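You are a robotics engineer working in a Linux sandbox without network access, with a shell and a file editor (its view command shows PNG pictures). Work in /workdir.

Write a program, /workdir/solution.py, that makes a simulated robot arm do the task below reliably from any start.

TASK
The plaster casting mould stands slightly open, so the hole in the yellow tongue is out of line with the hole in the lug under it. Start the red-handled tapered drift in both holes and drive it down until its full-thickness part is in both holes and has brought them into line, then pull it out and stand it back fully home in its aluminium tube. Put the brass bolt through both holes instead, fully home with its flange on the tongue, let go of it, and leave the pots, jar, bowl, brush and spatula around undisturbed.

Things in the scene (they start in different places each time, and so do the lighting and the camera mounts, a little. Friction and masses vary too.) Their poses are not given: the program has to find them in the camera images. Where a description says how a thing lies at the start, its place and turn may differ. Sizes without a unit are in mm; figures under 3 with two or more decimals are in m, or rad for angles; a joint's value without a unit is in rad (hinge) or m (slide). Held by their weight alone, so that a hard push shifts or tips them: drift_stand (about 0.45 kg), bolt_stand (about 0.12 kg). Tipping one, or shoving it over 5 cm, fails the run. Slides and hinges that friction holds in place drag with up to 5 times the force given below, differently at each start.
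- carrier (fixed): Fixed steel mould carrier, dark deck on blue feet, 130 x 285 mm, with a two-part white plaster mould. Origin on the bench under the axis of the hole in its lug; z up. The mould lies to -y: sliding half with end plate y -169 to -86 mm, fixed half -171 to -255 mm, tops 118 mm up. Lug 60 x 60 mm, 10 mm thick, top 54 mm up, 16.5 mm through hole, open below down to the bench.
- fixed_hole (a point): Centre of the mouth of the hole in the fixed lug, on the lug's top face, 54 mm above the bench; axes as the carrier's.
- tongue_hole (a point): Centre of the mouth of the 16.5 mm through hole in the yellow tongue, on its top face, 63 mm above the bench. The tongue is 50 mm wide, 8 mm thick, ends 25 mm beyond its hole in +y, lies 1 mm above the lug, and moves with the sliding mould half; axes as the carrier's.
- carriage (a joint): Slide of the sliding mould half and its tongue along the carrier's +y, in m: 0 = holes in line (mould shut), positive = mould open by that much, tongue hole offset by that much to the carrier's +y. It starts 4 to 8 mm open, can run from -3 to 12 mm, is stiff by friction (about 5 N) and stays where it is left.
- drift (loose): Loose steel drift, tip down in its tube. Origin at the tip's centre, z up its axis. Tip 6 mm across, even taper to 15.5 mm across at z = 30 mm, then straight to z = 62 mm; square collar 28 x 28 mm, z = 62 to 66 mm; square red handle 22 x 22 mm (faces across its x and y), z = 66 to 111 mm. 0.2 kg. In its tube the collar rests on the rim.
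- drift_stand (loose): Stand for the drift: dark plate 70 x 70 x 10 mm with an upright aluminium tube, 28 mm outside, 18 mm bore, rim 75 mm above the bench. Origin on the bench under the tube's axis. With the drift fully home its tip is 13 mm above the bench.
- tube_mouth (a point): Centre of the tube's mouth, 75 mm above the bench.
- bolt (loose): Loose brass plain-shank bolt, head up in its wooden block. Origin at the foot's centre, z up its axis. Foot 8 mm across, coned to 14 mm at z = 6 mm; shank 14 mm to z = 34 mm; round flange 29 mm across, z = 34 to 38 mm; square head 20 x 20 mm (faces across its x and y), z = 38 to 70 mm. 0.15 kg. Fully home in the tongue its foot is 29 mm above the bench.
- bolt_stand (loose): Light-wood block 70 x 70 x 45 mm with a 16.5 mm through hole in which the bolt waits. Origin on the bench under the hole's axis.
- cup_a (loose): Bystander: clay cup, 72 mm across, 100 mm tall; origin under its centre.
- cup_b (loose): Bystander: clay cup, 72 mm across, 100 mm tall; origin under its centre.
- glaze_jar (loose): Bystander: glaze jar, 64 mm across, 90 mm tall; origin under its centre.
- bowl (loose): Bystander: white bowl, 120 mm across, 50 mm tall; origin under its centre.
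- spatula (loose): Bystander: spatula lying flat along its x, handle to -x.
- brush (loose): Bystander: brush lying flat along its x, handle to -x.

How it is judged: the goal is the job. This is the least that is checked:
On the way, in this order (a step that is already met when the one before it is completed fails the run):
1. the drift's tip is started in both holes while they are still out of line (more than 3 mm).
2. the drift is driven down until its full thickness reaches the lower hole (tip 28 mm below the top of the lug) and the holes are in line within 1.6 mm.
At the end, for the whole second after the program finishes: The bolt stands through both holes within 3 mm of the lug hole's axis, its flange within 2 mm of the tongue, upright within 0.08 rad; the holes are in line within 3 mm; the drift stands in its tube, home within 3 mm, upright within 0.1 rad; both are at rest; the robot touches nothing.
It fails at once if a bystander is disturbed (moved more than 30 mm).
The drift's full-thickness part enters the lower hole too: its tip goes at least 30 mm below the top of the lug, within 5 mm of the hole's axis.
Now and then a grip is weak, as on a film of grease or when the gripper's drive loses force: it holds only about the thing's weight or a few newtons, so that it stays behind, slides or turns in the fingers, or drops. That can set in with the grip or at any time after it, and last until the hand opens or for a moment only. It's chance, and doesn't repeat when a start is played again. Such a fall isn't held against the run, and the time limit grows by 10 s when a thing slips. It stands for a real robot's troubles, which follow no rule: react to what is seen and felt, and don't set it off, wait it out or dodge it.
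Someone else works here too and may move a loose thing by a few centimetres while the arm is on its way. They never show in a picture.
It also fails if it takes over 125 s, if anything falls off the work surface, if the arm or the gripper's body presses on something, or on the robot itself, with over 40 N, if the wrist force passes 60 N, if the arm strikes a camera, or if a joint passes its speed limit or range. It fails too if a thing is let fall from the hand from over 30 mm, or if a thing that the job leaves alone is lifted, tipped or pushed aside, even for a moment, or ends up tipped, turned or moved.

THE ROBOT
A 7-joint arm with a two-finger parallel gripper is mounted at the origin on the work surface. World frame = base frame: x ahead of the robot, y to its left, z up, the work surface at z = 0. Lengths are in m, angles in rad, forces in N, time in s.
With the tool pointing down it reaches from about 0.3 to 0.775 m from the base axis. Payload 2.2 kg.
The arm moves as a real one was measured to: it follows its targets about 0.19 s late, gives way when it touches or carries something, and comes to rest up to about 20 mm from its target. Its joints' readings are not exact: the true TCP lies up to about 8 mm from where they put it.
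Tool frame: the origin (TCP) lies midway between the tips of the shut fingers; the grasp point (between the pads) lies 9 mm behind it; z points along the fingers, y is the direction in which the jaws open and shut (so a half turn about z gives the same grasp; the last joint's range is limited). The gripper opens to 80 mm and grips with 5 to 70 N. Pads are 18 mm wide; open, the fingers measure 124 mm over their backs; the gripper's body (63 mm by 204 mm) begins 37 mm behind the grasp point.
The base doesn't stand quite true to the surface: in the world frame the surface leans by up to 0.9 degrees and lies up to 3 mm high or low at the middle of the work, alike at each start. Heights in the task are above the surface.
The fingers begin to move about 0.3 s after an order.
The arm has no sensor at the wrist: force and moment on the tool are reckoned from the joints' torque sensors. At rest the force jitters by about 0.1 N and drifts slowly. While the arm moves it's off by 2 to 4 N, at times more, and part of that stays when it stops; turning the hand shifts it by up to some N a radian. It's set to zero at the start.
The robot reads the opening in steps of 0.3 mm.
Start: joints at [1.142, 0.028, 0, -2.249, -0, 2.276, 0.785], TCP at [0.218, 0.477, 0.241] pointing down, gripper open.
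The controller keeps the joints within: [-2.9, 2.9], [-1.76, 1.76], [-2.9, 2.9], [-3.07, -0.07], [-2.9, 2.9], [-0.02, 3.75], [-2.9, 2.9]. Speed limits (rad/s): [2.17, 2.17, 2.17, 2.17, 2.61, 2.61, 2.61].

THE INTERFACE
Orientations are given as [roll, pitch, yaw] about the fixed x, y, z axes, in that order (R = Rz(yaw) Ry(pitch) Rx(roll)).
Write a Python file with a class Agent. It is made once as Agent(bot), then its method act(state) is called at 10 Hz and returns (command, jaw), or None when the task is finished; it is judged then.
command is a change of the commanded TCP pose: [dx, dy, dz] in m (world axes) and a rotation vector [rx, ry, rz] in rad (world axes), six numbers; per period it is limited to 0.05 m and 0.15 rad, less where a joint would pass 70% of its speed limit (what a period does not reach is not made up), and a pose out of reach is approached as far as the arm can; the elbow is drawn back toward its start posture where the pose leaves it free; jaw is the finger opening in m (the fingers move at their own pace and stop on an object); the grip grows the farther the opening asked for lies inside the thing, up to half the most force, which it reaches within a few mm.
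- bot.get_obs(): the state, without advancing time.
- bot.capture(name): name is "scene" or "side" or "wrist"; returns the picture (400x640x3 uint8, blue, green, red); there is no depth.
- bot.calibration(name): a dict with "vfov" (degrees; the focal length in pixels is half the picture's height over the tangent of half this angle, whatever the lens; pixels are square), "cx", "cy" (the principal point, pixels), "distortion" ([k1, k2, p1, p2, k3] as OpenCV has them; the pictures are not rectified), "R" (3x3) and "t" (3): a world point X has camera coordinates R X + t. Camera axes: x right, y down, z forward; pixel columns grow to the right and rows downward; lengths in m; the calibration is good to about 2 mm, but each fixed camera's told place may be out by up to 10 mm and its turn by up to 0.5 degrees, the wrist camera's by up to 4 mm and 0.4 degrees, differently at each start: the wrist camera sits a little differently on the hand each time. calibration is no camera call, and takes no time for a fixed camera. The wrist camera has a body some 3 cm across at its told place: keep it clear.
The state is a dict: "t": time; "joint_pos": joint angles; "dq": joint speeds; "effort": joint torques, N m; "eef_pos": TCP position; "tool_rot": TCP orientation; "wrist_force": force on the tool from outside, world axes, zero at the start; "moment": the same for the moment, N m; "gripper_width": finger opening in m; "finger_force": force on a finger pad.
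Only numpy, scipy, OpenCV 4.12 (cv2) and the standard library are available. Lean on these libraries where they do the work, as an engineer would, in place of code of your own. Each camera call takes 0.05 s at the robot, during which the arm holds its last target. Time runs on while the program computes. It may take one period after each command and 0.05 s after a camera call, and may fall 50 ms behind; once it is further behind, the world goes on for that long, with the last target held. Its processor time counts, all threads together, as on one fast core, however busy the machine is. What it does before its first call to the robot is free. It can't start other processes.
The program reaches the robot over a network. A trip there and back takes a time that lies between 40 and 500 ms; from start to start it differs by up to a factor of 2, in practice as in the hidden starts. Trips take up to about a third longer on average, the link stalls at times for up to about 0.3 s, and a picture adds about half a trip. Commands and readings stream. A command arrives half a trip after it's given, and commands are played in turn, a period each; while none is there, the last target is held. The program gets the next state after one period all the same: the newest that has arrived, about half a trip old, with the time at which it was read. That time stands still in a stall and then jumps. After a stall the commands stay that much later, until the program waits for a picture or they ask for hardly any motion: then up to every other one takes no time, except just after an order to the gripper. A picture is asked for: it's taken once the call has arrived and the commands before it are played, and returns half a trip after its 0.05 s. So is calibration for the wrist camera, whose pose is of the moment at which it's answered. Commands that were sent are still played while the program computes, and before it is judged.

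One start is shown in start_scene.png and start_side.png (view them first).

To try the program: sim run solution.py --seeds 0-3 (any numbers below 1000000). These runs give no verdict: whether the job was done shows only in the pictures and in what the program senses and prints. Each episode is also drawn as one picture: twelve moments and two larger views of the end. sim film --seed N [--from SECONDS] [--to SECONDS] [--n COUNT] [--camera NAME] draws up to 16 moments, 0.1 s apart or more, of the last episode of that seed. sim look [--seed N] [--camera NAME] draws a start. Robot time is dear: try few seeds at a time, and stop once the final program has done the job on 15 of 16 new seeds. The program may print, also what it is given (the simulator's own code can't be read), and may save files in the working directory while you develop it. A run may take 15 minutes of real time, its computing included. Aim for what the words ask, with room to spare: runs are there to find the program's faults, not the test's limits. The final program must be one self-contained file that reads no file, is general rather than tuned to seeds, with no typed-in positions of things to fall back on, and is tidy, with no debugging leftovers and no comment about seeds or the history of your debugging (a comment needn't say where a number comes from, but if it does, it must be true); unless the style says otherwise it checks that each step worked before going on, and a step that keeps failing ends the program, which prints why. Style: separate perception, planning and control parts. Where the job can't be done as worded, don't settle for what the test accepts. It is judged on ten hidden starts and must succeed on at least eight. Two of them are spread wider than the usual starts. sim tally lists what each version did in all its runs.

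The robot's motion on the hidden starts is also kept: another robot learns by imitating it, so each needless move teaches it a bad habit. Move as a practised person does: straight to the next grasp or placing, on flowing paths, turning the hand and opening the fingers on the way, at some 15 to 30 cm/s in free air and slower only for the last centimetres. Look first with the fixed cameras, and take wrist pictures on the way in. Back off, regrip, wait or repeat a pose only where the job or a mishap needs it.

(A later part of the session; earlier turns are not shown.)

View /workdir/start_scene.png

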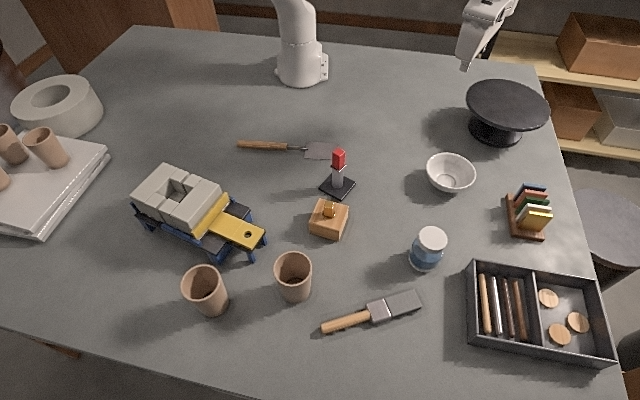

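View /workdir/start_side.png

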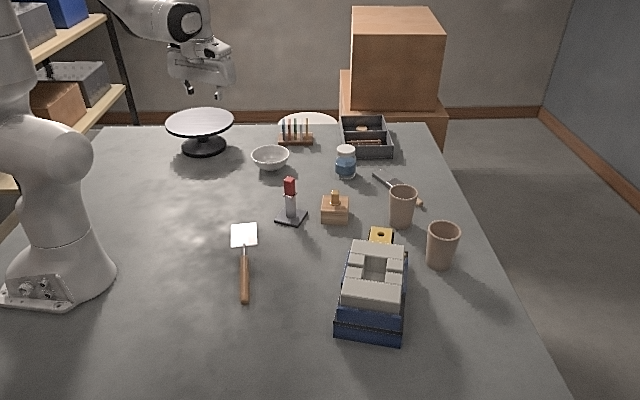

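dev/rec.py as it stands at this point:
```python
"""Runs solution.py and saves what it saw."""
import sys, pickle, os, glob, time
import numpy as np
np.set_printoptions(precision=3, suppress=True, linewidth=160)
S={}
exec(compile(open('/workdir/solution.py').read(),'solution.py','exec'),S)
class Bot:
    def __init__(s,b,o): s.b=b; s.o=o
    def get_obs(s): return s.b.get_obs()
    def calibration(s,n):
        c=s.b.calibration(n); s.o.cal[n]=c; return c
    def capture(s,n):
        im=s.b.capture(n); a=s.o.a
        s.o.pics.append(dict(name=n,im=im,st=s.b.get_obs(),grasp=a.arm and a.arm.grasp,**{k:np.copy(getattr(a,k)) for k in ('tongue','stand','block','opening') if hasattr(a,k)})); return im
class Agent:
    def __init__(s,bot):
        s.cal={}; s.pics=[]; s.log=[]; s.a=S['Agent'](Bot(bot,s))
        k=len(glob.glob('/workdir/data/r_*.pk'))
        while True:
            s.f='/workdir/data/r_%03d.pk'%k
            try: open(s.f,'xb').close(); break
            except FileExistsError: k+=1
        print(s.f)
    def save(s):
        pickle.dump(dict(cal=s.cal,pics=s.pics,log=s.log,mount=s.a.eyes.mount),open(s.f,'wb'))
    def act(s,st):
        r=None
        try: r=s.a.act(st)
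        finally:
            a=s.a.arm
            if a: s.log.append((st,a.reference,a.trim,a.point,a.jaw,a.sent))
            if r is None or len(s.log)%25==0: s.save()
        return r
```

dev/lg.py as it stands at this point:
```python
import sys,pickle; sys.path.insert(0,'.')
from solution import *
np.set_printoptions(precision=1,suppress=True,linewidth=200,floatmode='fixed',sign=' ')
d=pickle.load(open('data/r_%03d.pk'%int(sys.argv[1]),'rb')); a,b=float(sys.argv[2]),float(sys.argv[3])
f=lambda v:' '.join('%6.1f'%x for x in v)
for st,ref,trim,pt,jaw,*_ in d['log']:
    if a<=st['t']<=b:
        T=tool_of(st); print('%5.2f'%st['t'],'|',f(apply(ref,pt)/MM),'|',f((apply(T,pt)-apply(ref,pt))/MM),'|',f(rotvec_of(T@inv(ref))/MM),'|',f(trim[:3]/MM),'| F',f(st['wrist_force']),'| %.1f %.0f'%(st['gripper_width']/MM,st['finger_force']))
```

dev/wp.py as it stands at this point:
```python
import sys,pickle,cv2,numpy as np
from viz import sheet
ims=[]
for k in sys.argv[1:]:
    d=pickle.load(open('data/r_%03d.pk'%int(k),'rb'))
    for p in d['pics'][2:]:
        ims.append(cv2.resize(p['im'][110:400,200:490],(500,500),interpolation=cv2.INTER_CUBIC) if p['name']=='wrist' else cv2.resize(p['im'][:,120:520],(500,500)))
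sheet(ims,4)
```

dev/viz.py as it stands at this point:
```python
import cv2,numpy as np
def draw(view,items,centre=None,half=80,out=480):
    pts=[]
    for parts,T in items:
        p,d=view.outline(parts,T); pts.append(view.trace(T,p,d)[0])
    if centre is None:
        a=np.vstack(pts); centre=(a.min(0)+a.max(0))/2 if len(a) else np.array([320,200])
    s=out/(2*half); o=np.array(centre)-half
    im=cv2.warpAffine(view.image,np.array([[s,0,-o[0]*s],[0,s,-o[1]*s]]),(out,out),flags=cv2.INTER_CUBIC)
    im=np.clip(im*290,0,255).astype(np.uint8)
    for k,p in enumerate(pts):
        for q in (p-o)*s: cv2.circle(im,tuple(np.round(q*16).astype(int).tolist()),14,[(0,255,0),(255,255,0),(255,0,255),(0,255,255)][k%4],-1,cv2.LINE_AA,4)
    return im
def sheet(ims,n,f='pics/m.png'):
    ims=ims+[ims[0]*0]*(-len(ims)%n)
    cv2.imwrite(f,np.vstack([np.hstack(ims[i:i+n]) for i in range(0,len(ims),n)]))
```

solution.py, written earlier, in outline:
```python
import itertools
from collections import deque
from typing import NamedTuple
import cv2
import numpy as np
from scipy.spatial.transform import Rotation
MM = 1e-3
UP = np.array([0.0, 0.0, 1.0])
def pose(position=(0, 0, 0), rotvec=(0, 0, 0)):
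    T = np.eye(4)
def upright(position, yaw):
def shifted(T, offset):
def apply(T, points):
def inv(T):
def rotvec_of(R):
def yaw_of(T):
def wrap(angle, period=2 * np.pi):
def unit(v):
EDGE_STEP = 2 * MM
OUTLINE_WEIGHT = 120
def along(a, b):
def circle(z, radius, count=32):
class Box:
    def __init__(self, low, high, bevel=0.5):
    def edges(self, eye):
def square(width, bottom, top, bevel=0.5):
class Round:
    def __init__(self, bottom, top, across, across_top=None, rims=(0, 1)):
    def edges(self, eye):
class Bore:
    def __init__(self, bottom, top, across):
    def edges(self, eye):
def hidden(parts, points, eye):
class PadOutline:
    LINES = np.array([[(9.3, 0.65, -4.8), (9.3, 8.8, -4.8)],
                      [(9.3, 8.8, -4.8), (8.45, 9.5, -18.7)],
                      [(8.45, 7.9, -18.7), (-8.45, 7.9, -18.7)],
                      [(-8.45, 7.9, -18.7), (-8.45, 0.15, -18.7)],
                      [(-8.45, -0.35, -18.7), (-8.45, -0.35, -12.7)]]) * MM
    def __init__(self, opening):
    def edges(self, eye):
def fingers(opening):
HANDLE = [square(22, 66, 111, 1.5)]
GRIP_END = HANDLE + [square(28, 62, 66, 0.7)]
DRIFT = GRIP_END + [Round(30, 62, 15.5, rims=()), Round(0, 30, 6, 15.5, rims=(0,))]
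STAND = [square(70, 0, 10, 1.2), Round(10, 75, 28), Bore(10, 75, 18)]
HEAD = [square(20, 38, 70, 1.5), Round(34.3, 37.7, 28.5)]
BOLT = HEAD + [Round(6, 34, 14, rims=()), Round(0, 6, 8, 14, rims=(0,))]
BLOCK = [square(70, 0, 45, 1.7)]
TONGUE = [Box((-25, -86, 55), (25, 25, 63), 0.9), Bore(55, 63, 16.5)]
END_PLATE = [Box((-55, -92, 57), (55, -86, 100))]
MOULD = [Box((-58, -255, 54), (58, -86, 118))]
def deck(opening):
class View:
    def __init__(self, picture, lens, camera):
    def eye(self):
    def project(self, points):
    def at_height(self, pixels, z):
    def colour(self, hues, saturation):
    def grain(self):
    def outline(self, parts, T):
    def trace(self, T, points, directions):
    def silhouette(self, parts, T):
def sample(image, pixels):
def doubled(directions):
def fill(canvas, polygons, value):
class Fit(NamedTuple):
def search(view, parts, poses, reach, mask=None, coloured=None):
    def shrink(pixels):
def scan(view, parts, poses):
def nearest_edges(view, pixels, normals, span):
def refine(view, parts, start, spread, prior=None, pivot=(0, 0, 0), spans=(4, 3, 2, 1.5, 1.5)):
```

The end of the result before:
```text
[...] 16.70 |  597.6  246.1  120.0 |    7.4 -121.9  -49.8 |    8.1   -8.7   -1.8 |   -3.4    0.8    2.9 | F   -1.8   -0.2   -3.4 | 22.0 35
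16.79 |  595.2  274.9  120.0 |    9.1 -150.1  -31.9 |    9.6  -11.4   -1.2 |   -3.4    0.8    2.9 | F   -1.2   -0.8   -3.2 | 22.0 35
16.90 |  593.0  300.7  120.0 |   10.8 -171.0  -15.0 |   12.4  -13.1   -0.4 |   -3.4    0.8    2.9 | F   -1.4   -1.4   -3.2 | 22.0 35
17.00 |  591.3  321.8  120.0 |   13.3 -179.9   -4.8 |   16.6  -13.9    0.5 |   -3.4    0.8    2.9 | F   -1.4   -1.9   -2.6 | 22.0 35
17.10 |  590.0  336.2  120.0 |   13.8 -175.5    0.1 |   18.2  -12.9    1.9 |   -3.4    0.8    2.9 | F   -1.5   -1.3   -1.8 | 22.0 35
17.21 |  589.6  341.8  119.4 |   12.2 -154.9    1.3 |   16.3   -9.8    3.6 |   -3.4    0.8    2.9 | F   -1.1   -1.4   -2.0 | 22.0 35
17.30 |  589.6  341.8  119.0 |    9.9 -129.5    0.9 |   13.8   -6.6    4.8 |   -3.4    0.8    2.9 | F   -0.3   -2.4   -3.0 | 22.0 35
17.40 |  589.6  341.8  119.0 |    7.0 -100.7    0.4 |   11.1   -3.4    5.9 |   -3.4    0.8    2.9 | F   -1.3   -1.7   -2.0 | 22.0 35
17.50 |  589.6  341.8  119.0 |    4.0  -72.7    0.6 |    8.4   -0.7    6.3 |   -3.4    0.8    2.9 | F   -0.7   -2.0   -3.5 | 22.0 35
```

```bash
cd /workdir; sim run dev/rec.py --seeds 4-11 | cut -c1-190
```

```text
seed 4: ran (37.99 s, 1.99 s of it while the program computed)
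  peaks (forces smoothed over 0.04 s; joint_speed as a share of its limit): {'wrist_N': 9.45, 'joint_speed': 0.48}
  printed:
    /workdir/data/r_006.pk
    take drift [555.301 377.088  12.316] 0.6479672221177731 [540.361 383.977  13.   ] 0.6653794572867844 6
      closed 21.645 34.80294585227966 [ 2.122  1.766  1.033  4.814 -7.313  3.677]
    held drift 0.88 0.88 [ 2.76   0.    71.963] [ 3.643  1.375 69.29  -0.018  0.004 -0.003] [ 3.653  1.366 69.129 -0.019  0.003 -0.003]
    holes [627.597 -66.461   4.592] [-0.     0.001 -0.422]
    driven [56.64  44.132  6.552  0.   ] 14.7667
    held drift 0.69 0.72 [ 3.643  1.375 69.29 ] [ 5.375  1.256 68.479 -0.018  0.021 -0.005] [ 5.771  1.229 68.841 -0.017  0.029 -0.006]
    tip [-1.051 -4.251 12.136]
    held drift 0.92 0.91 [ 5.375  1.256 68.479] [ 4.817  1.459 68.608 -0.02   0.015 -0.004] [ 4.845  1.452 68.549 -0.02   0.015 -0.004]
    stand [558.157 377.217   1.798] [555.301 377.088   1.989] [-0.01  -0.011  0.303]
    seated [66.    61.406  1.86   0.2  ] 22.825
    take bolt [577.422 256.823   9.457] 0.7831643522583608 [564.862 264.292  11.001] 0.6728574379704092 6
      closed 19.98 34.41483118868309 [-0.061  1.106 -0.835 -2.058  1.702  2.952]
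    held bolt 0.75 0.71 [ 0.736  0.    50.834] [ 2.222  0.601 49.067 -0.007  0.007  0.001] [ 5.079  0.172 48.172 -0.001  0.06   0.004]
    holes [625.533 -70.571   3.636] [-0.005 -0.001 -0.424] 1.1700066197455894
    seated [38.    36.598  0.66   0.   ] 34.625
seed 5: ran (36.62 s, 1.94 s of it while the program computed)
  peaks (forces smoothed over 0.04 s; joint_speed as a share of its limit): {'wrist_N': 8.41, 'joint_speed': 0.37}
  printed:
    /workdir/data/r_005.pk
    take drift [445.374 247.959  12.406] -0.38164668295919446 [440.608 248.656  12.999] -0.3679911307195627 6
      closed 21.645 34.99436974525452 [-1.519 -1.7    0.415  0.085  1.462  1.594]
    held drift 0.84 0.83 [-2.145  0.    72.583] [-1.462  0.449 72.16  -0.004  0.003  0.001] [-1.463  0.456 72.098 -0.004  0.003  0.001]
    holes [639.191  37.794   0.611] [ 0.001  0.003 -0.224]
    driven [55.603 41.83   5.396  0.   ] 14.025
    held drift 0.65 0.65 [-1.462  0.449 72.16 ] [-1.949  0.152 71.622 -0.002 -0.006  0.001] [-1.953  0.143 71.61  -0.002 -0.007  0.001]
    tip [-2.024 -2.528 16.199]
    held drift 0.87 0.87 [-1.949  0.152 71.622] [-1.387  0.538 71.487 -0.006 -0.001 -0.   ] [-1.415  0.544 71.565 -0.006 -0.001 -0.   ]
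    stand [447.519 248.525  -0.168] [445.374 247.959  -0.172] [ 0.    -0.012 -0.371]
    seated [66.395 61.597  3.752  0.183] 21.2667
    take bolt [510.656 376.036  13.603] -0.29844449314228283 [504.052 377.237  10.999] -0.4238266550830092 6
      closed 19.647000000000002 34.885092973709106 [-0.54   0.238 -0.628 -2.882  0.405  1.281]
    held bolt 0.77 0.79 [ 0.063  0.    50.626] [-0.47   0.241 53.414 -0.004 -0.007 -0.001] [-0.606  0.277 53.866 -0.005 -0.004 -0.001]
    holes [639.159  34.993   3.038] [-0.005  0.    -0.224] 1.3119039700504043
    seated [39.732 35.907  4.11   0.208] 33.25
seed 6: ran (40.88 s, 1.88 s of it while the program computed)
  peaks (forces smoothed over 0.04 s; joint_speed as a share of its limit): {'wrist_N': 8.63, 'joint_speed': 0.35}
  printed:
    /workdir/data/r_008.pk
    take drift [527.74  276.172  14.692] -0.07889446178324674 [524.006 281.065  13.   ] 0.0030674685365316323 7
      closed 21.645 35.00123083591461 [ 0.649 -0.427  1.532  1.607 -0.713  2.382]
    held drift 0.98 0.96 [ 0.688  0.    71.466] [ 0.538  0.197 71.356 -0.003  0.011  0.001] [ 0.663  0.174 71.082 -0.003  0.011  0.001]
    holes [644.746 -52.      1.136] [ 0.003  0.    -0.143]
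    driven [54.016 41.129  5.231  0.   ] 14.9917
    held drift 0.67 0.65 [ 0.538  0.197 71.356] [ 0.311  0.575 71.153 -0.007  0.01   0.001] [ 0.394  0.567 71.048 -0.007  0.011  0.001]
    tip [-0.069 -7.286 10.821]
    held drift 0.94 0.94 [ 0.311  0.575 71.153] [ 0.677  0.279 71.156 -0.003  0.013  0.002] [ 0.623  0.283 71.287 -0.003  0.014  0.002]
    stand [528.117 277.065   1.799] [527.74  276.172   1.801] [-0.007 -0.003  0.141]
    seated [66.    61.993  2.019  0.192] 23.5583
    take bolt [337.778 321.827  10.863] -0.22162910064914287 [337.469 322.593  11.   ] -0.15749936998449646 9
      closed 19.647000000000002 34.91816818714142 [ 2.305  1.283 -0.56  -4.354  0.927 -5.892]
    held bolt 0.76 0.79 [ 1.752  0.    51.995] [ 2.035  0.354 52.49  -0.007  0.001 -0.001] [ 0.996  0.353 52.252 -0.008 -0.021  0.   ]
    holes [644.693 -57.991   3.577] [-0.    -0.002 -0.133] 1.3688783492714733
    seated [38.    34.883  1.517  0.2  ] 37.3083
seed 7: ran (38.84 s, 1.96 s of it while the program computed)
  peaks (forces smoothed over 0.04 s; joint_speed as a share of its limit): {'wrist_N': 8.06, 'joint_speed': 0.6}
  printed:
    /workdir/data/r_007.pk
    take drift [505.451 245.9    15.291] 0.47325129866220456 [495.269 254.422  13.   ] 0.3978239001571805 6
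      closed 21.645 34.94326114654541 [ 0.568  0.532  1.268 -0.838  0.581  0.272]
    held drift 0.92 0.92 [ 0.744  0.    71.727] [ 0.114  0.929 72.534 -0.013  0.001 -0.001] [ 0.124  0.931 72.48  -0.013  0.001 -0.001]
    holes [630.159  44.633   3.968] [-0.008 -0.001 -0.278]
    driven [51.849 43.02   4.196  0.   ] 13.95
    held drift 0.66 0.63 [ 0.114  0.929 72.534] [ 0.667  0.428 75.798 -0.007  0.002 -0.001] [-5.191  1.748 78.37  -0.02  -0.055 -0.004]
    tip [-0.921 -3.179  7.655]
    held drift 0.87 0.88 [ 0.667  0.428 75.798] [ 0.127  0.473 76.423 -0.007 -0.    -0.002] [ 0.4    0.429 75.982 -0.007  0.    -0.003]
    stand [506.727 244.706   1.349] [505.451 245.9     1.485] [-0.013 -0.005  0.257]
    seated [66.    61.995  2.996  0.183] 21.1333
    take bolt [384.847 285.757  13.331] -0.3624199167709789 [374.341 292.059  11.   ] -0.46893365794984093 7
      closed 19.647000000000002 34.979841113090515 [-0.321  0.158 -0.133  5.669  3.775 -5.765]
    held bolt 0.74 0.73 [-0.357  0.    50.132] [-0.424 -0.413 51.694 -0.001  0.    -0.001] [ 1.257 -0.34  52.862 -0.     0.054  0.001]
    holes [629.426  40.822   3.165] [-0.012 -0.005 -0.278] 1.2232770710434437
    seated [38.756 33.732  3.922  0.2  ] 35.4167
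seed 8: ran (34.59 s, 1.81 s of it while the program computed)
  peaks (forces smoothed over 0.04 s; joint_speed as a share of its limit): {'wrist_N': 9.76, 'joint_speed': 0.53}
  printed:
    /workdir/data/r_009.pk
    take drift [432.77  192.868   8.216] -0.25648722830966264 [441.025 199.788  13.   ] -0.23955853062434132 7
      closed 21.645 34.898677468299866 [-0.282 -1.914 -0.466 -3.865 -0.27   4.649]
    held drift 0.75 0.87 [-1.918  0.    73.461] [-1.008  1.16  73.316 -0.002  0.015  0.001] [ 1.397  1.012 67.494 -0.013 -0.002 -0.002]
    holes [512.63  106.681  -0.761] [0.001 0.007 0.274]
    driven [58.078 41.014  6.211  0.   ] 13.8583
    held drift 0.65 0.65 [ 1.397  1.012 67.494] [ 1.041  1.265 68.168 -0.016 -0.009 -0.003] [-0.849  1.227 68.763 -0.016 -0.03  -0.003]
    tip [ 0.1   -6.458 15.022]
    held drift 0.90 0.91 [ 1.041  1.265 68.168] [ 0.815  1.239 67.962 -0.016 -0.011 -0.001] [ 0.876  1.231 67.829 -0.016 -0.011 -0.001]
    stand [433.887 195.768   1.061] [432.77  192.868   1.182] [-0.008 -0.008 -0.301]
    seated [66.    62.44   2.508  0.2  ] 20.4
    take bolt [541.914 261.083  12.254] -0.7667082714074701 [548.935 263.522  11.   ] -0.7339049875834631 6
      closed 19.98 34.7933703660965 [-0.749 -1.424 -0.39  -5.731 -0.295 -3.531]
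    held bolt 0.69 0.72 [-1.547  0.    50.39 ] [-1.511  0.604 50.136 -0.01  -0.     0.001] [ 0.34   0.432 51.461 -0.005  0.058 -0.003]
    holes [515.437 100.662   1.676] [-0.003  0.002  0.287] 1.1965849320933266
    seated [38.    34.462  0.216  0.2  ] 31.2
seed 9: ran (36.82 s, 1.85 s of it while the program computed)
  peaks (forces smoothed over 0.04 s; joint_speed as a share of its limit): {'wrist_N': 6.66, 'joint_speed': 0.38}
  printed:
    /workdir/data/r_010.pk
    take drift [558.679 176.604  12.025] -0.21994650082714892 [549.286 187.398  12.999] -0.1942002377668416 7
      closed 21.978 34.74836468696594 [ 1.249  0.728  0.869  1.629 -4.233  1.078]
    held drift 0.73 0.89 [ 0.986  0.    72.13 ] [ 2.533  1.717 71.521 -0.015  0.01   0.001] [ 3.873  1.497 68.306 -0.021  0.001 -0.   ]
    holes [494.54   80.193   2.226] [-0.006 -0.005  0.264]
    driven [51.308 43.156  4.473  0.   ] 14.55
    held drift 0.61 0.68 [ 3.873  1.497 68.306] [ 4.061  1.42  68.036 -0.021  0.001  0.   ] [ 6.07   1.431 67.847 -0.021  0.026  0.   ]
    tip [-1.166 -4.275 13.944]
    held drift 0.88 0.88 [ 4.061  1.42  68.036] [ 3.852  1.564 68.343 -0.022 -0.     0.001] [ 3.801  1.579 68.415 -0.022 -0.     0.001]
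    stand [562.809 178.848   2.605] [558.679 176.604   2.849] [ 0.001 -0.002 -0.383]
    seated [66.    61.85   0.892  0.208] 21.3833
    take bolt [535.666 334.458  13.481] 0.14201683234599977 [524.778 340.978  11.001] 0.1068236475123369 7
      closed 19.98 34.63338017463684 [ 0.033 -0.435 -0.554 -3.71  -1.506  2.483]
    held bolt 0.75 0.74 [-0.434  0.    50.552] [-0.994  0.407 51.576 -0.007 -0.004  0.002] [-0.987  0.414 51.596 -0.007 -0.003  0.002]
    holes [495.013  75.265   1.393] [-0.01  -0.006  0.273] 1.2139905555166377
    seated [38.    34.583  0.072  0.208] 33.3333
seed 10: ran (35.5 s, 1.75 s of it while the program computed)
  peaks (forces smoothed over 0.04 s; joint_speed as a share of its limit): {'wrist_N': 9.45, 'joint_speed': 0.47}
  printed:
    /workdir/data/r_011.pk
    take drift [417.877 293.743  15.012] 0.14165345313380326 [415.118 303.514  13.   ] 0.1009288249262543 6
      closed 21.645 34.996497631073 [-2.654 -1.318  0.024  3.611  4.083 -1.425]
    held drift 0.85 0.85 [-2.815  0.    72.973] [-4.636  0.107 74.118 -0.    -0.     0.   ] [-4.92   0.147 74.792 -0.     0.002  0.   ]
    holes [653.525  90.008   0.612] [ 0.004  0.002 -0.368]
    driven [50.067 46.265  4.53   0.   ] 13.425
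    held drift 0.56 0.61 [-4.636  0.107 74.118] [-4.111  0.349 74.376 -0.003  0.009  0.002] [ 0.003  0.269 74.008 -0.001  0.062 -0.   ]
    tip [ 0.686 -6.042 12.377]
    held drift 0.85 0.84 [-4.111  0.349 74.376] [-5.108  0.609 74.856 -0.006  0.001 -0.001] [-5.055  0.596 74.799 -0.006  0.001 -0.001]
    stand [418.247 293.69    0.866] [417.877 293.743   0.867] [-0.006 -0.005 -0.085]
    seated [66.016 62.888  3.087  0.192] 20.85
    take bolt [655.442 194.667  15.308] -0.03229924533382464 [653.141 208.233  11.001] -0.0360424182885427 6
      closed 19.647000000000002 34.970625042915344 [-1.193  0.719 -0.449 -1.206  3.255 -1.735]
    held bolt 0.75 0.66 [-1.215  0.    50.449] [-1.482  0.204 51.129 -0.008  0.008 -0.   ] [-1.655  0.155 51.888 -0.004  0.02  -0.   ]
    holes [652.869  83.621   3.115] [ 0.001 -0.002 -0.356] 1.196535451323144
    seated [38.956 33.621  4.22   0.242] 32.1333
seed 11: ran (30.64 s, 1.56 s of it while the program computed)
  peaks (forces smoothed over 0.04 s; joint_speed as a share of its limit): {'wrist_N': 7.2, 'joint_speed': 0.24}
  printed:
    /workdir/data/r_012.pk
    take drift [517.913 173.717  14.017] 0.35125518623918806 [511.038 172.9    13.   ] 0.3381174798169049 6
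      closed 21.978 34.8174262046814 [ 0.882 -0.438  1.186 -1.     0.853  3.488]
    held drift 0.90 0.90 [ 0.685  0.    71.812] [ 0.544  1.322 71.925 -0.018  0.003 -0.004] [ 0.489  1.342 71.981 -0.018  0.002 -0.004]
    holes [542.001 -64.735   0.494] [ 0.001 -0.    -0.481]
    driven [53.392 41.255  3.961  0.   ] 13.7417
    held drift 0.67 0.68 [ 0.544  1.322 71.925] [ 0.558  1.265 72.018 -0.017  0.004 -0.007] [ 3.238  1.025 71.527 -0.014  0.036 -0.007]
    tip [-1.934 -2.968 12.327]
    held drift 0.95 0.96 [ 0.558  1.265 72.018] [ 0.458  1.473 71.876 -0.019  0.002 -0.01 ] [ 0.006  1.56  72.038 -0.02  -0.003 -0.009]
    stand [520.169 173.338   0.87 ] [517.913 173.717   0.904] [-0.009 -0.007  0.371]
    seated [66.    62.004  2.33   0.183] 20.7167
    take bolt [494.496 324.555  10.06 ] 0.07761950674927617 [486.848 321.922  11.   ] 0.09157999564566717 6
      closed 19.647000000000002 34.97797250747681 [ 0.697 -0.094 -0.984 -2.974 -0.544 -4.256]
    Stopped: the bolt slipped out of the fingers 27.6333
seed 4 drawn, picture: /workdir/pics/film_33_4.png
seed 5 drawn, picture: /workdir/pics/film_33_5.png
seed 6 drawn, picture: /workdir/pics/film_33_6.png
seed 7 drawn, picture: /workdir/pics/film_33_7.png
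seed 8 drawn, picture: /workdir/pics/film_33_8.png
seed 9 drawn, picture: /workdir/pics/film_33_9.png
seed 10 drawn, picture: /workdir/pics/film_33_10.png
seed 11 drawn, picture: /workdir/pics/film_33_11.png
8 run
```

```bash
cd /workdir; python3 dev/lg.py 12 24.5 29; python3 dev/wp.py 12 6; sim film --seed 11 --from 25.5 --to 28.5 --n 12 --camera side
```

View /workdir/pics/m.png

```text
24.53 |  494.7  324.6   61.7 |    1.0    1.4   33.5 |   -4.4   -6.8   -2.4 |   -1.4    0.9    4.0 | F   -0.6    0.2    1.5 | 46.0 0
24.62 |  494.7  324.6   60.1 |    1.2    1.5   28.7 |   -5.2   -6.5   -2.4 |   -1.3    0.8    4.0 | F   -2.1   -0.3    2.3 | 46.0 0
24.73 |  494.7  324.6   60.1 |    0.7    1.3   21.8 |   -5.8   -6.2   -2.1 |   -1.3    0.8    4.0 | F   -1.0    0.1    1.4 | 46.0 0
24.83 |  494.7  324.6   60.1 |    0.0    1.2   14.8 |   -6.1   -5.5   -1.5 |   -1.3    0.8    4.0 | F    0.0   -1.2    2.0 | 46.0 0
24.93 |  494.7  324.6   60.1 |   -0.6    1.3    9.9 |   -5.3   -4.6   -1.3 |   -1.3    0.8    4.0 | F   -0.2   -0.1    0.7 | 46.0 0
25.02 |  494.7  324.6   60.1 |   -1.0    1.3    5.9 |   -4.4   -3.9    1.5 |   -1.3    0.8    4.0 | F    1.0    0.6    1.7 | 46.0 0
25.13 |  494.7  324.6   60.1 |   -1.5    1.4    3.0 |   -2.4   -2.5    5.2 |   -1.3    0.8    4.0 | F   -0.7   -0.7    1.5 | 46.0 0
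25.23 |  494.7  324.6   60.1 |   -1.6    1.3    1.4 |   -0.4   -1.0    5.5 |   -1.3    0.8    4.0 | F   -0.4   -0.4    1.7 | 46.0 0
25.33 |  494.7  324.6   60.1 |   -1.5    1.1    1.0 |    0.6   -0.5    5.3 |   -1.3    0.8    4.0 | F   -1.0   -1.6    1.5 | 46.0 0
25.43 |  494.7  324.6   60.1 |   -1.3    0.8    1.0 |    1.2   -0.3    5.1 |   -1.3    0.8    4.0 | F   -0.9   -1.3    1.6 | 42.0 0
25.53 |  494.7  324.6   60.1 |   -1.0    0.5    1.0 |    1.8    0.0    4.7 |   -1.3    0.8    4.0 | F   -1.3   -1.4    2.0 | 32.0 0
25.63 |  494.7  324.6   60.1 |   -0.8    0.2    1.0 |    2.3    0.3    4.5 |   -1.3    0.8    4.0 | F   -1.2   -0.5    2.6 | 22.0 0
25.73 |  495.4  324.6   12.7 |   -0.7    0.2   -2.6 |    3.0    0.5    4.3 |   -1.3    0.8    4.0 | F   -1.6    0.2    4.0 | 19.6 35
25.83 |  495.4  324.6   22.5 |   -0.7    0.2  -12.4 |    3.2    0.7    4.1 |   -1.3    0.8    4.0 | F   -1.6   -0.1    4.5 | 19.6 35
25.93 |  495.4  324.6   37.0 |   -0.6    0.3  -26.9 |    3.3    0.4    4.0 |   -1.3    0.8    4.0 | F   -1.1   -0.2    4.6 | 20.0 15
26.03 |  495.4  324.6   54.7 |   -0.6    0.3  -44.7 |    3.3    0.3    4.1 |   -1.3    0.8    4.0 | F   -1.2   -0.5    4.5 | 20.0 15
26.13 |  495.4  324.6   74.1 |   -0.6    0.3  -64.1 |    3.2    0.1    4.1 |   -1.3    0.8    4.0 | F   -1.6   -0.3    4.6 | 20.0 15
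26.23 |  495.6  323.0   93.8 |   -0.6    1.9  -83.4 |    2.8   -0.7    0.2 |   -1.3    0.8    4.0 | F   -2.2   -0.7    0.4 | 20.0 15
26.32 |  496.4  316.0  112.1 |   -1.1    8.9  -98.9 |    1.9   -0.8  -17.7 |   -1.3    0.8    4.0 | F   -1.8   -0.6   -1.2 | 20.0 15
26.42 |  497.8  304.0  127.7 |   -2.0   21.3 -107.3 |    2.5   -0.1  -49.0 |   -1.3    0.8    4.0 | F   -0.2    0.8   -4.0 | 20.0 15
26.53 |  497.1  303.9  182.3 |   -1.0   21.6  -95.1 |    4.8    1.3  -50.1 |   -1.3    0.8    4.0 | F   -0.5   -0.3   -1.8 | 15.7 0
26.63 |  497.1  303.9  191.5 |   -0.1   21.9  -85.8 |    7.1    1.5  -51.1 |   -1.3    0.8    4.0 | F   -1.3    0.6   -2.2 | 12.3 0
26.73 |  497.1  303.9  204.6 |    0.2   21.5  -78.2 |    7.7    1.6  -50.2 |   -1.3    0.8    4.0 | F   -0.0    1.3   -0.2 | 12.0 0
26.83 |  497.1  303.9  219.5 |    0.4   19.1  -72.3 |    6.6    1.6  -42.3 |   -1.3    0.8    4.0 | F   -0.9    1.0   -1.4 | 12.0 0
26.93 |  497.1  303.9  234.3 |    1.2   13.5  -67.9 |    5.3    1.8  -23.7 |   -1.3    0.8    4.0 | F   -0.1    0.5    0.1 | 12.0 0
27.03 |  497.1  303.9  247.1 |    2.2    6.8  -66.6 |    5.0    1.1   -9.9 |   -1.3    0.8    4.0 | F   -1.4   -0.2    0.7 | 12.0 0
27.13 |  497.1  303.9  255.9 |    2.3    3.9  -68.3 |    3.6    1.1   -3.9 |   -1.3    0.8    4.0 | F   -0.2   -0.4   -0.4 | 12.0 0
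27.23 |  497.1  303.9  258.7 |    1.4    3.0  -64.7 |    2.2    1.6   -0.4 |   -1.3    0.8    4.0 | F    0.2    0.0   -0.6 | 12.0 0
27.33 |  497.1  303.9  258.7 |    0.9    2.4  -54.8 |    1.1    1.5    1.4 |   -1.3    0.8    4.0 | F   -1.1    0.4   -2.3 | 12.0 0
27.43 |  497.1  303.9  258.7 |    1.6    2.6  -41.1 |    0.3    0.5    2.3 |   -1.3    0.8    4.0 | F   -0.5    0.0   -1.8 | 12.0 0
27.53 |  497.1  303.9  258.7 |    2.4    2.8  -26.2 |   -0.2   -0.9    2.7 |   -1.3    0.8    4.0 | F   -0.2    0.7   -1.0 | 12.0 0
27.63 |  497.1  303.9  258.7 |    2.6    2.7  -13.0 |   -0.8   -2.1    2.9 |   -2.4    0.1    3.5 | F   -2.0   -0.8    0.1 | 12.0 0
picture: /workdir/pics/part_0_11.png
```

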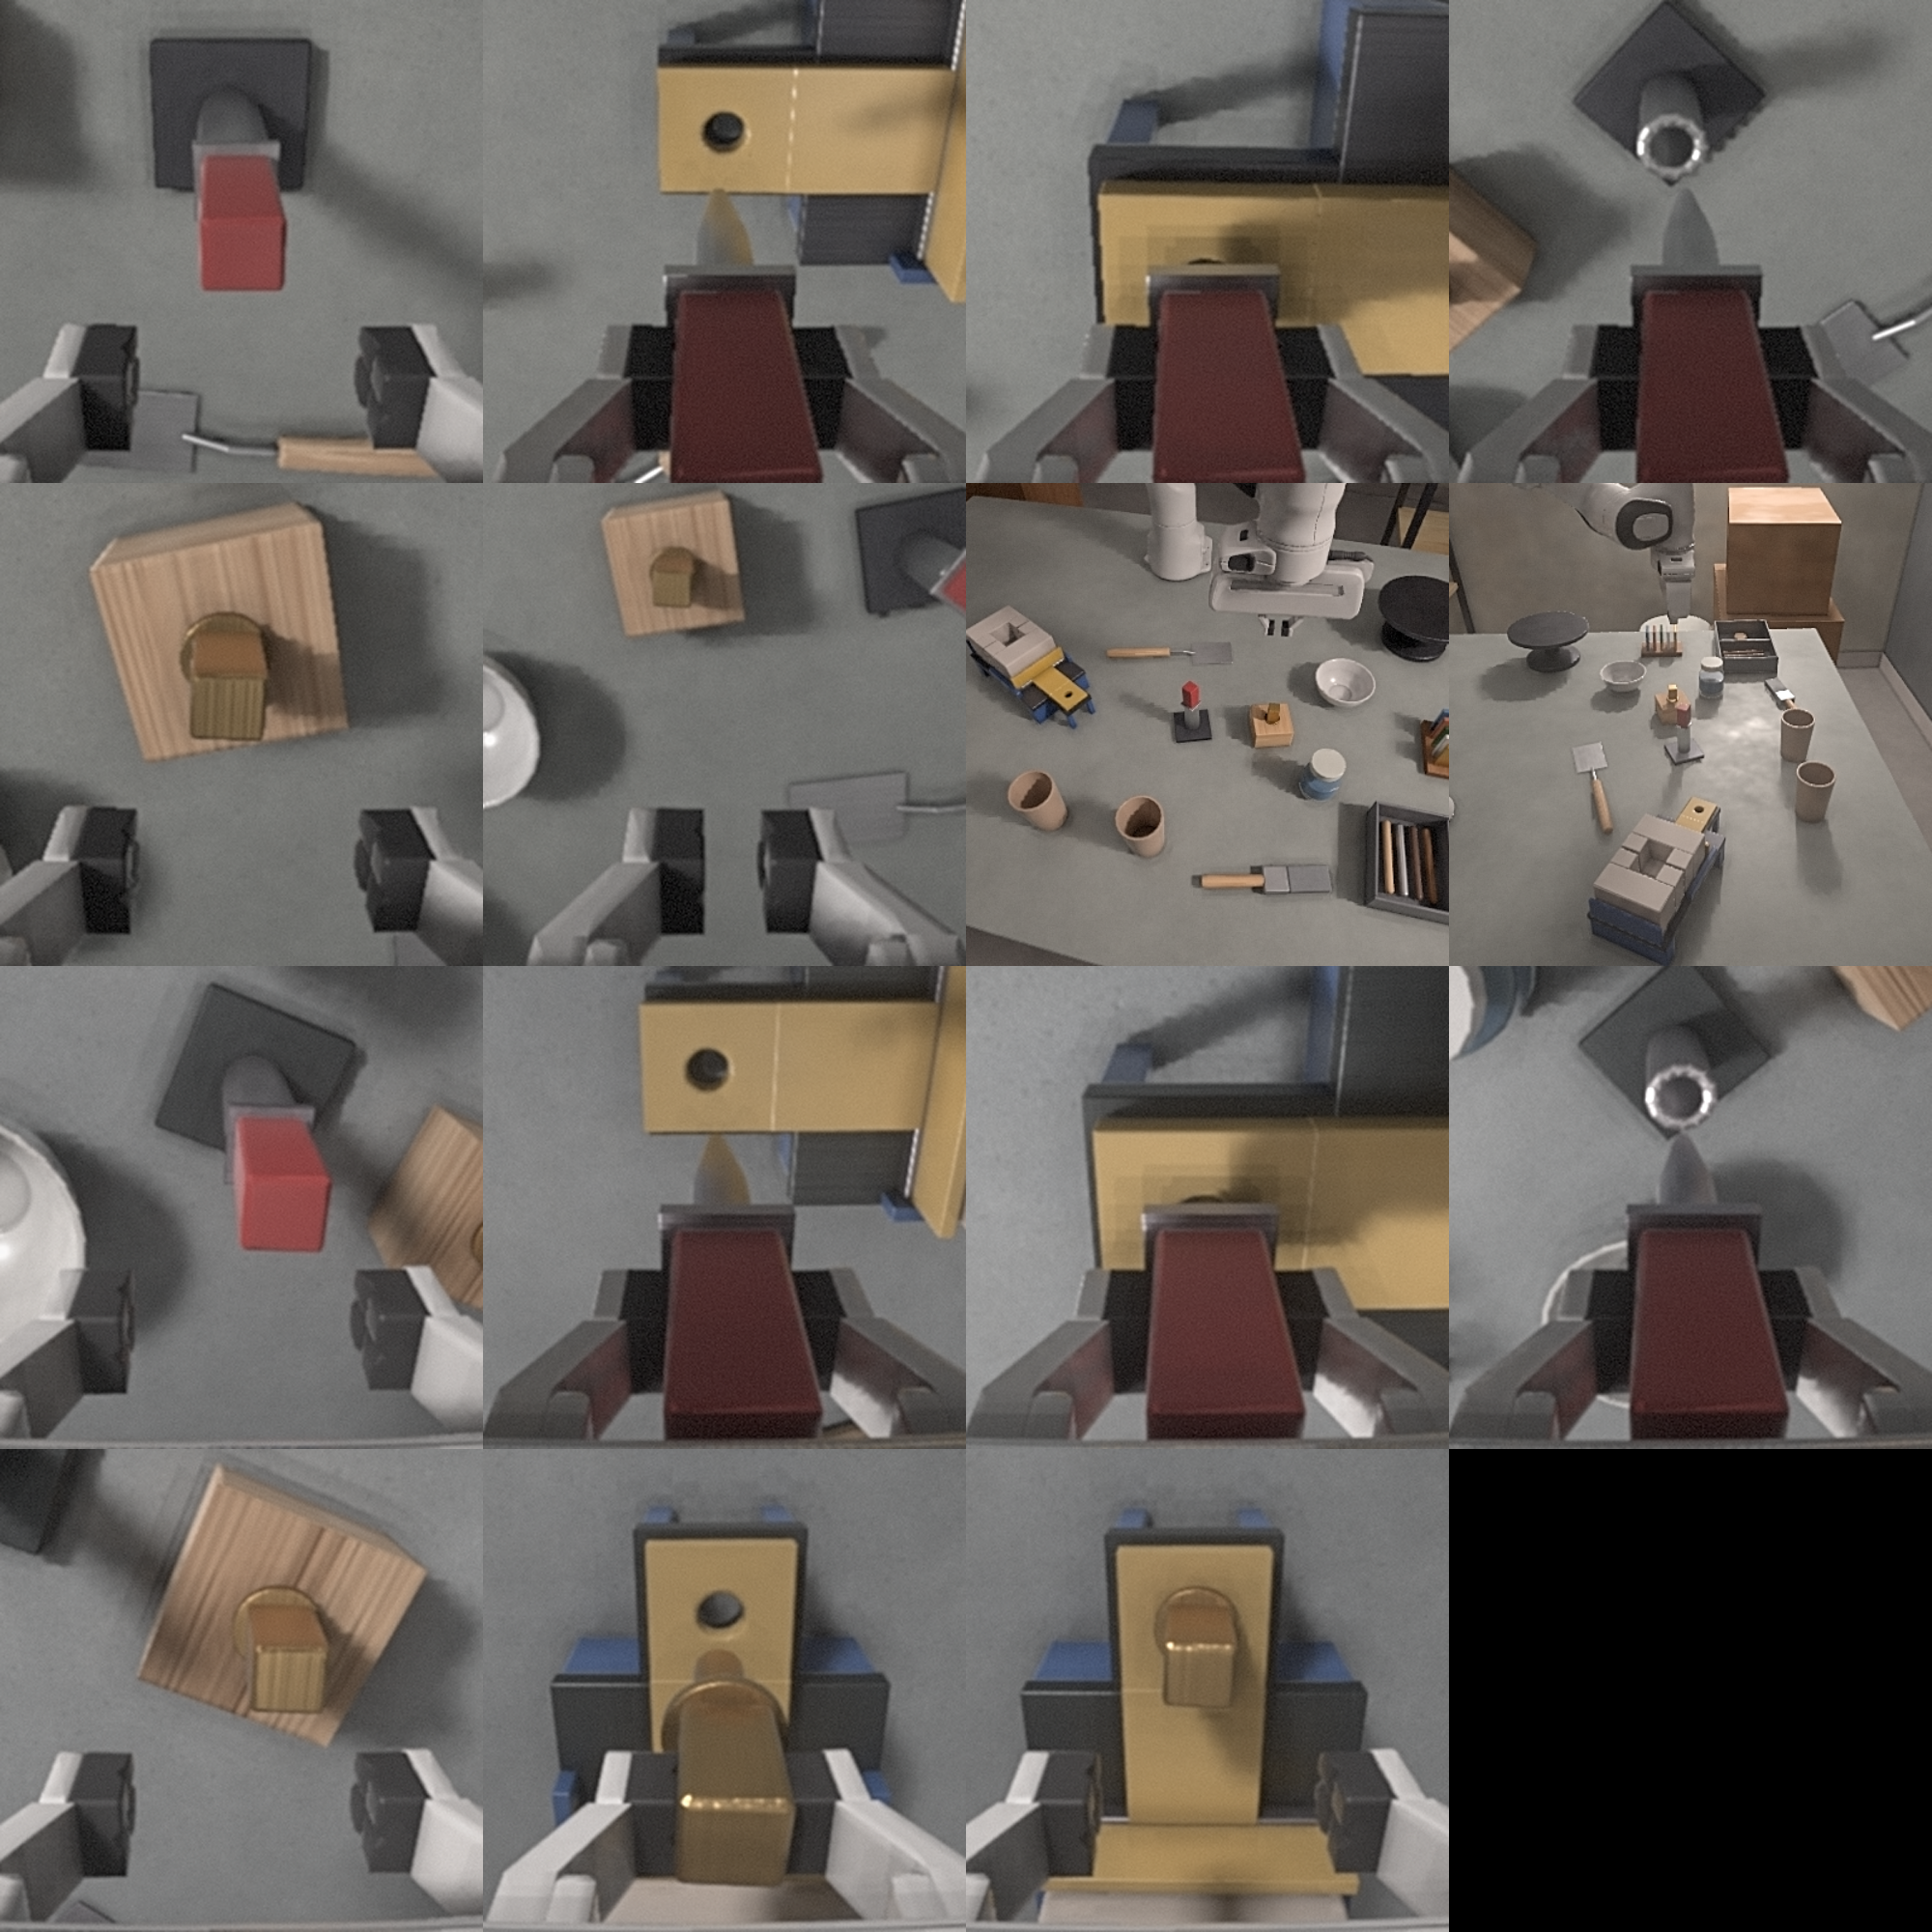

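```bash
cd /workdir; cat > dev/t9.py <<'E'
import sys,pickle,time; sys.path.insert(0,'.')
from solution import *; from viz import *
np.set_printoptions(precision=1,suppress=True,linewidth=200,floatmode='fixed',sign=' ')
D=[pickle.load(open('data/r_%03d.pk'%r,'rb')) for r in range(1,13)]
def view(d,k,pin=None):
    p=d['pics'][k]; T=tool_of(p['st']); v=View(p['im'],d['cal']['wrist'],T@d['mount']); v.blockers=[(fingers(p['st']['gripper_width']),T)]
    if pin: v.blockers.append((pin,T@p['grasp']))
    return v,p
if __name__=='__main__':
  ims=[]
  for d in D:
    L=d['log']; i=next(i for i,l in enumerate(L) if l[3][2]>0); tz=L[i][0]['eef_pos'][2]; truth=tz-d['pics'][4]['grasp'][2,3]
    ff=[(round(l[0]['t'],1),round(l[0]['finger_force'])) for l in L if l[3][2]>0 and l[0]['finger_force']<31]
    v,p=view(d,2); g=np.array(d['pics'][3]['stand']); g[2,3]=.013
    rough=search(v,GRIP_END,turned(g,QUARTER,.12),.02,v.colour(*RED),HANDLE).pose; sight=apply(rough,UP*.09)-v.eye
    F=[refine(v,GRIP_END,search(v,GRIP_END,turned(shifted(rough,sight/sight[2]*dz*MM),.12,.04),.002,v.colour(*RED),HANDLE).pose,(.01,.01,.003,.008,.008,.3),rough,UP*.09) for dz in (-4,-2,0,2,4)]
    f=best_of(F); v.blockers.append((GRIP_END,f.pose))
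    S=Eyes._close_up(v,STAND[:2],shifted(f.pose,UP*-f.pose[2,3]),.004,QUARTER,.01,doubt=.004)
    print('%.1f'%(truth/MM),np.array([(x.pose[2,3]-truth)/MM for x in F]),np.array([x.support*10 for x in F]),'best %.1f stand %.1f'%((f.pose[2,3]-truth)/MM,(S.pose[2,3]+.013-truth)/MM),ff[:5])
    v.blockers.pop(); ims.append(draw(v,[(GRIP_END,f.pose)],half=55,out=480))
  sheet(ims,4)
E
python3 dev/t9.py
```

View /workdir/pics/m.png

```text
16.2 [-2.4 -2.4 -2.5 -2.5 -0.5] [ 8.5  8.5  8.5  8.4  9.1] best -0.5 stand -2.8 []
15.1 [-3.0 -3.0 -3.0  1.6  1.6] [ 8.0  7.9  8.0  8.4  8.4] best 1.6 stand -3.5 []
14.6 [-0.0 -0.0 -0.0 -0.0 -0.0] [ 8.6  8.6  8.5  8.5  8.3] best -0.0 stand -1.6 []
15.2 [-1.0 -0.0 -0.1  0.3  0.4] [ 5.8  8.6  8.6  9.1  9.1] best 0.3 stand -2.7 []
12.8 [-0.8 -0.2 -0.2 -0.3 -0.2] [ 7.0  8.2  8.1  8.0  8.1] best -0.2 stand 0.3 []
15.0 [-2.9 -2.9  0.8  0.7  0.8] [ 8.8  8.7  8.0  8.0  8.0] best -2.9 stand -1.1 []
14.5 [ 0.4  0.6  0.6  0.9  0.9] [ 8.7  9.1  9.1  9.7  9.7] best 0.9 stand -1.3 []
14.8 [-0.3 -1.5 -0.3 -0.3 -0.3] [ 8.7  6.9  8.7  8.7  8.7] best -0.3 stand -0.6 []
14.2 [-5.5 -5.5 -2.8 -2.8 -2.8] [ 9.0  9.2  8.2  7.9  7.9] best -5.5 stand -0.8 []
15.8 [-3.8 -3.8 -3.8 -3.7 -3.8] [ 8.0  8.0  8.0  7.9  8.1] best -3.8 stand -1.2 []
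13.9 [ 1.1  1.2  1.2  1.1  1.1] [ 8.9  8.9  8.8  8.9  8.8] best 1.1 stand -1.1 []
13.9 [-0.1 -0.1 -0.1 -0.1 -0.1] [ 7.9  8.0  8.0  8.0  7.9] best -0.1 stand -0.2 [(25.9, 15), (26.0, 15), (26.1, 15), (26.2, 15), (26.3, 15)]
```

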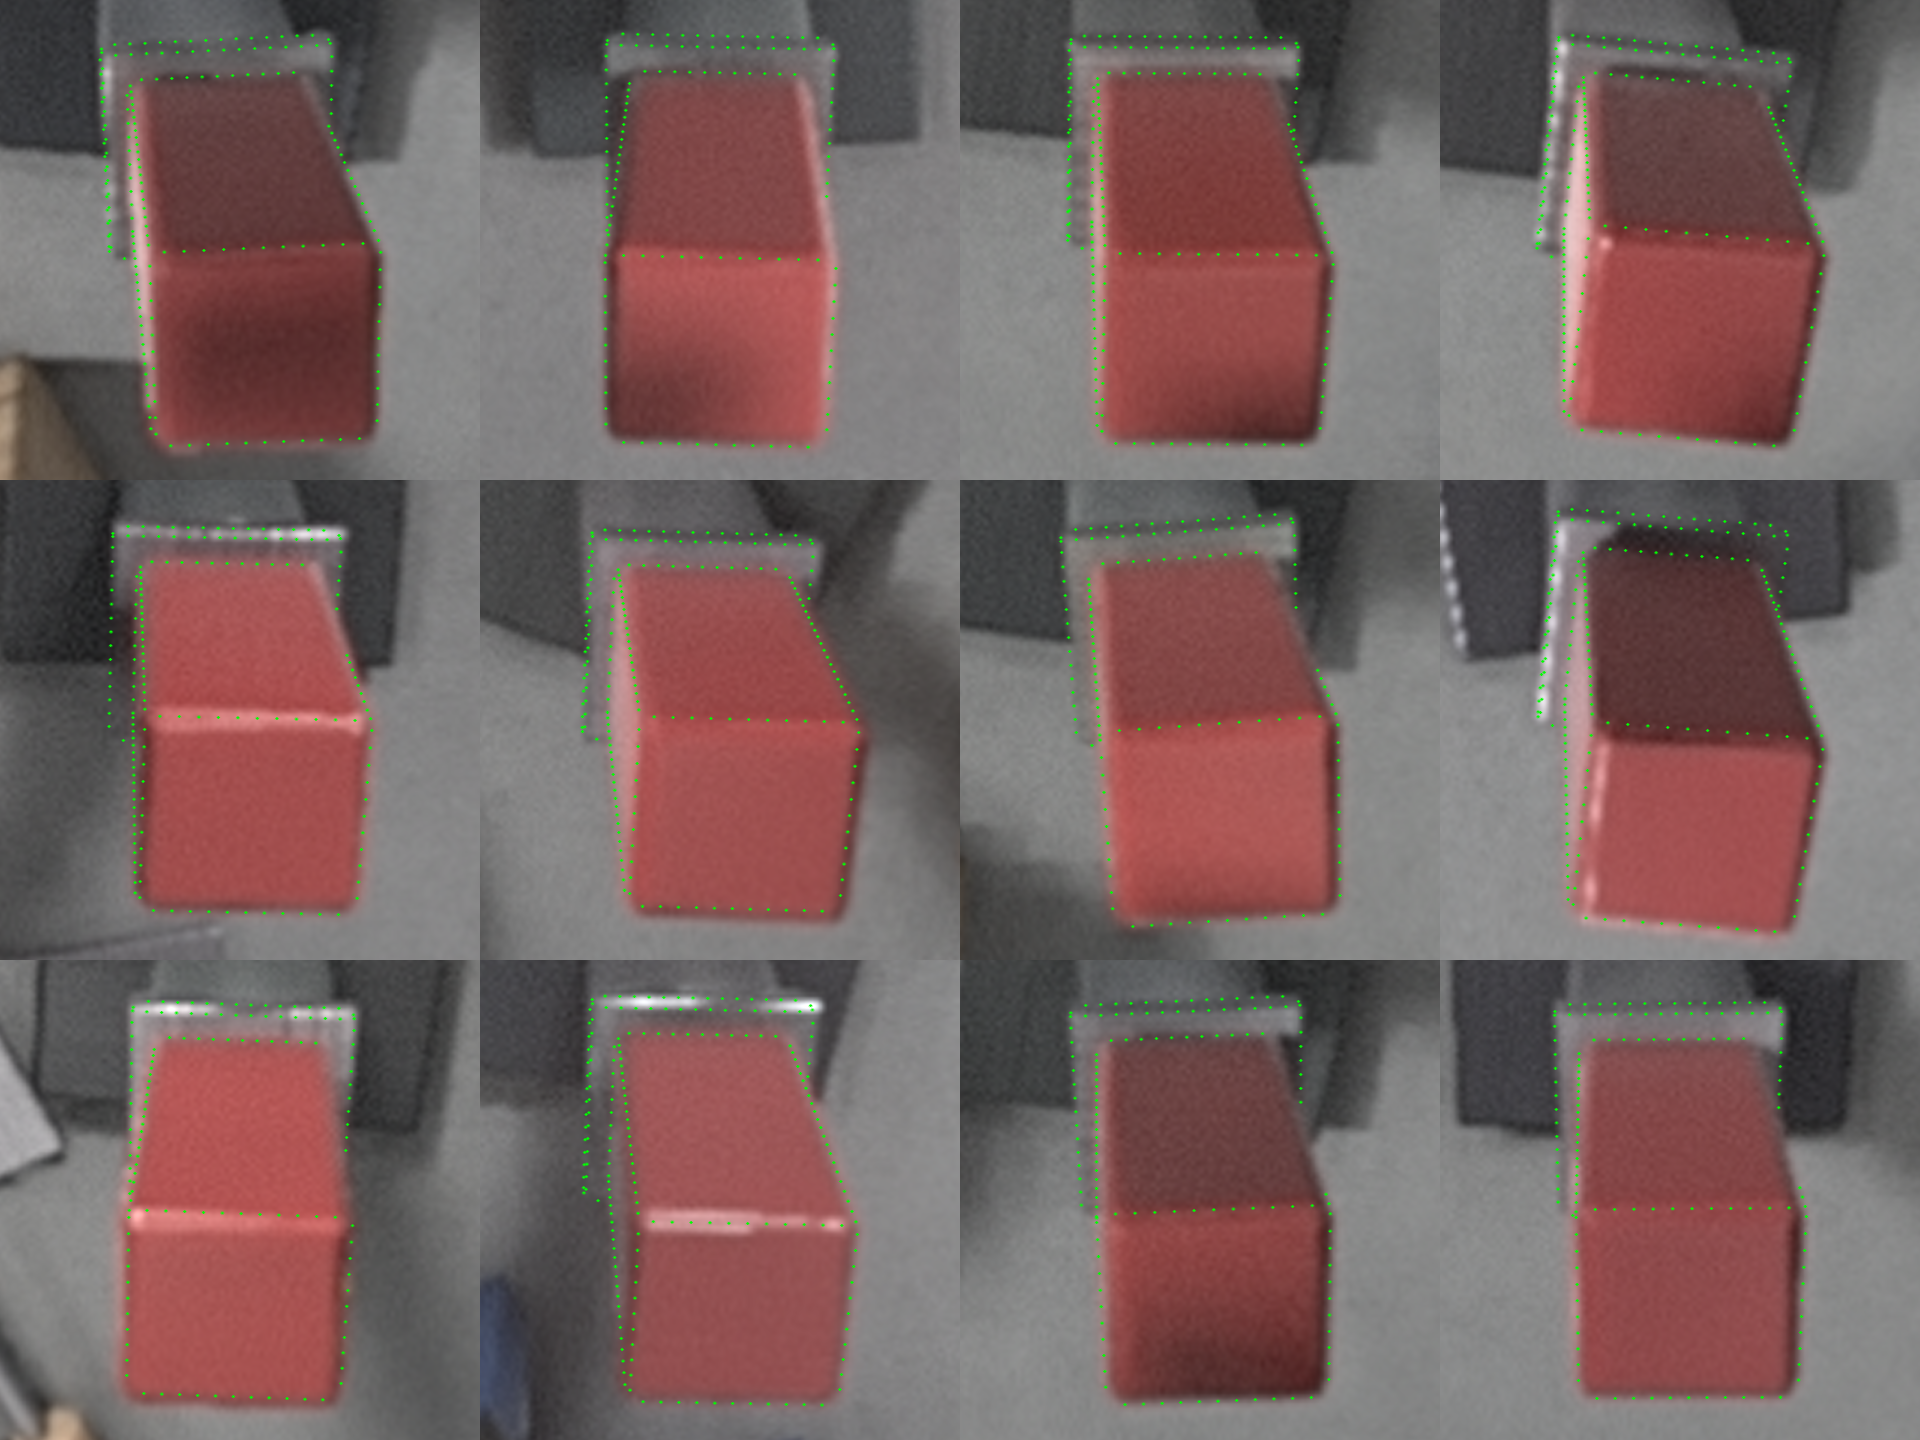

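```bash
cd /workdir; cat > dev/t10.py <<'E'
from t9 import *
import copy
for d in D:
    L=d['log']; i=next(i for i,l in enumerate(L) if l[3][2]>0); tz=L[i][0]['eef_pos'][2]; truth=tz-d['pics'][4]['grasp'][2,3]
    v,p=view(d,2); g=np.array(d['pics'][3]['stand']); g[2,3]=.013
    rough=search(v,GRIP_END,turned(g,QUARTER,.12),.02,v.colour(*RED),HANDLE).pose; out=[]
    b,gr,r=cv2.split(v.image)
    for red in (np.clip((r-np.maximum(b,gr))/(r+.05),0,1),np.clip((r-(b+gr)/2)*2,0,1)):
      for gam in (1,1/2.2):
        w=copy.copy(v); w.image=cv2.merge([(.2+red*.7)**gam]*3)
        f=refine(w,HANDLE,rough,(.01,.01,.004,.008,.008,.3),rough,UP*.09,spans=(5,4,3,3,3)); out+=[(f.pose[2,3]-truth)/MM]
    print(np.array(out),f.support)
E
python3 dev/t10.py
```

```text
[-6.5 -5.4 -3.0 -0.6] 0.9259259259259259
[-3.5 -1.3 -6.1 -1.4] 0.8311688311688312
[-4.6 -3.1 -5.0 -1.3] 0.959349593495935
[-3.9 -2.2 -2.3  0.2] 0.7560975609756098
[-2.3  0.8 -5.0 -1.8] 0.8589743589743589
[-0.4  1.5 -3.6 -0.5] 0.7404580152671756
[-3.5 -0.5 -4.6 -1.4] 0.9401709401709402
[-3.8 -2.5 -2.3 -0.6] 0.6666666666666666
[-4.1 -2.6 -8.1 -3.6] 0.8589743589743589
[-3.6 -0.9 -5.8 -2.7] 0.6590909090909091
[-5.1 -3.4 -4.8 -1.9] 0.9634146341463414
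[-4.3 -2.9 -5.1 -2.5] 0.8589743589743589
```

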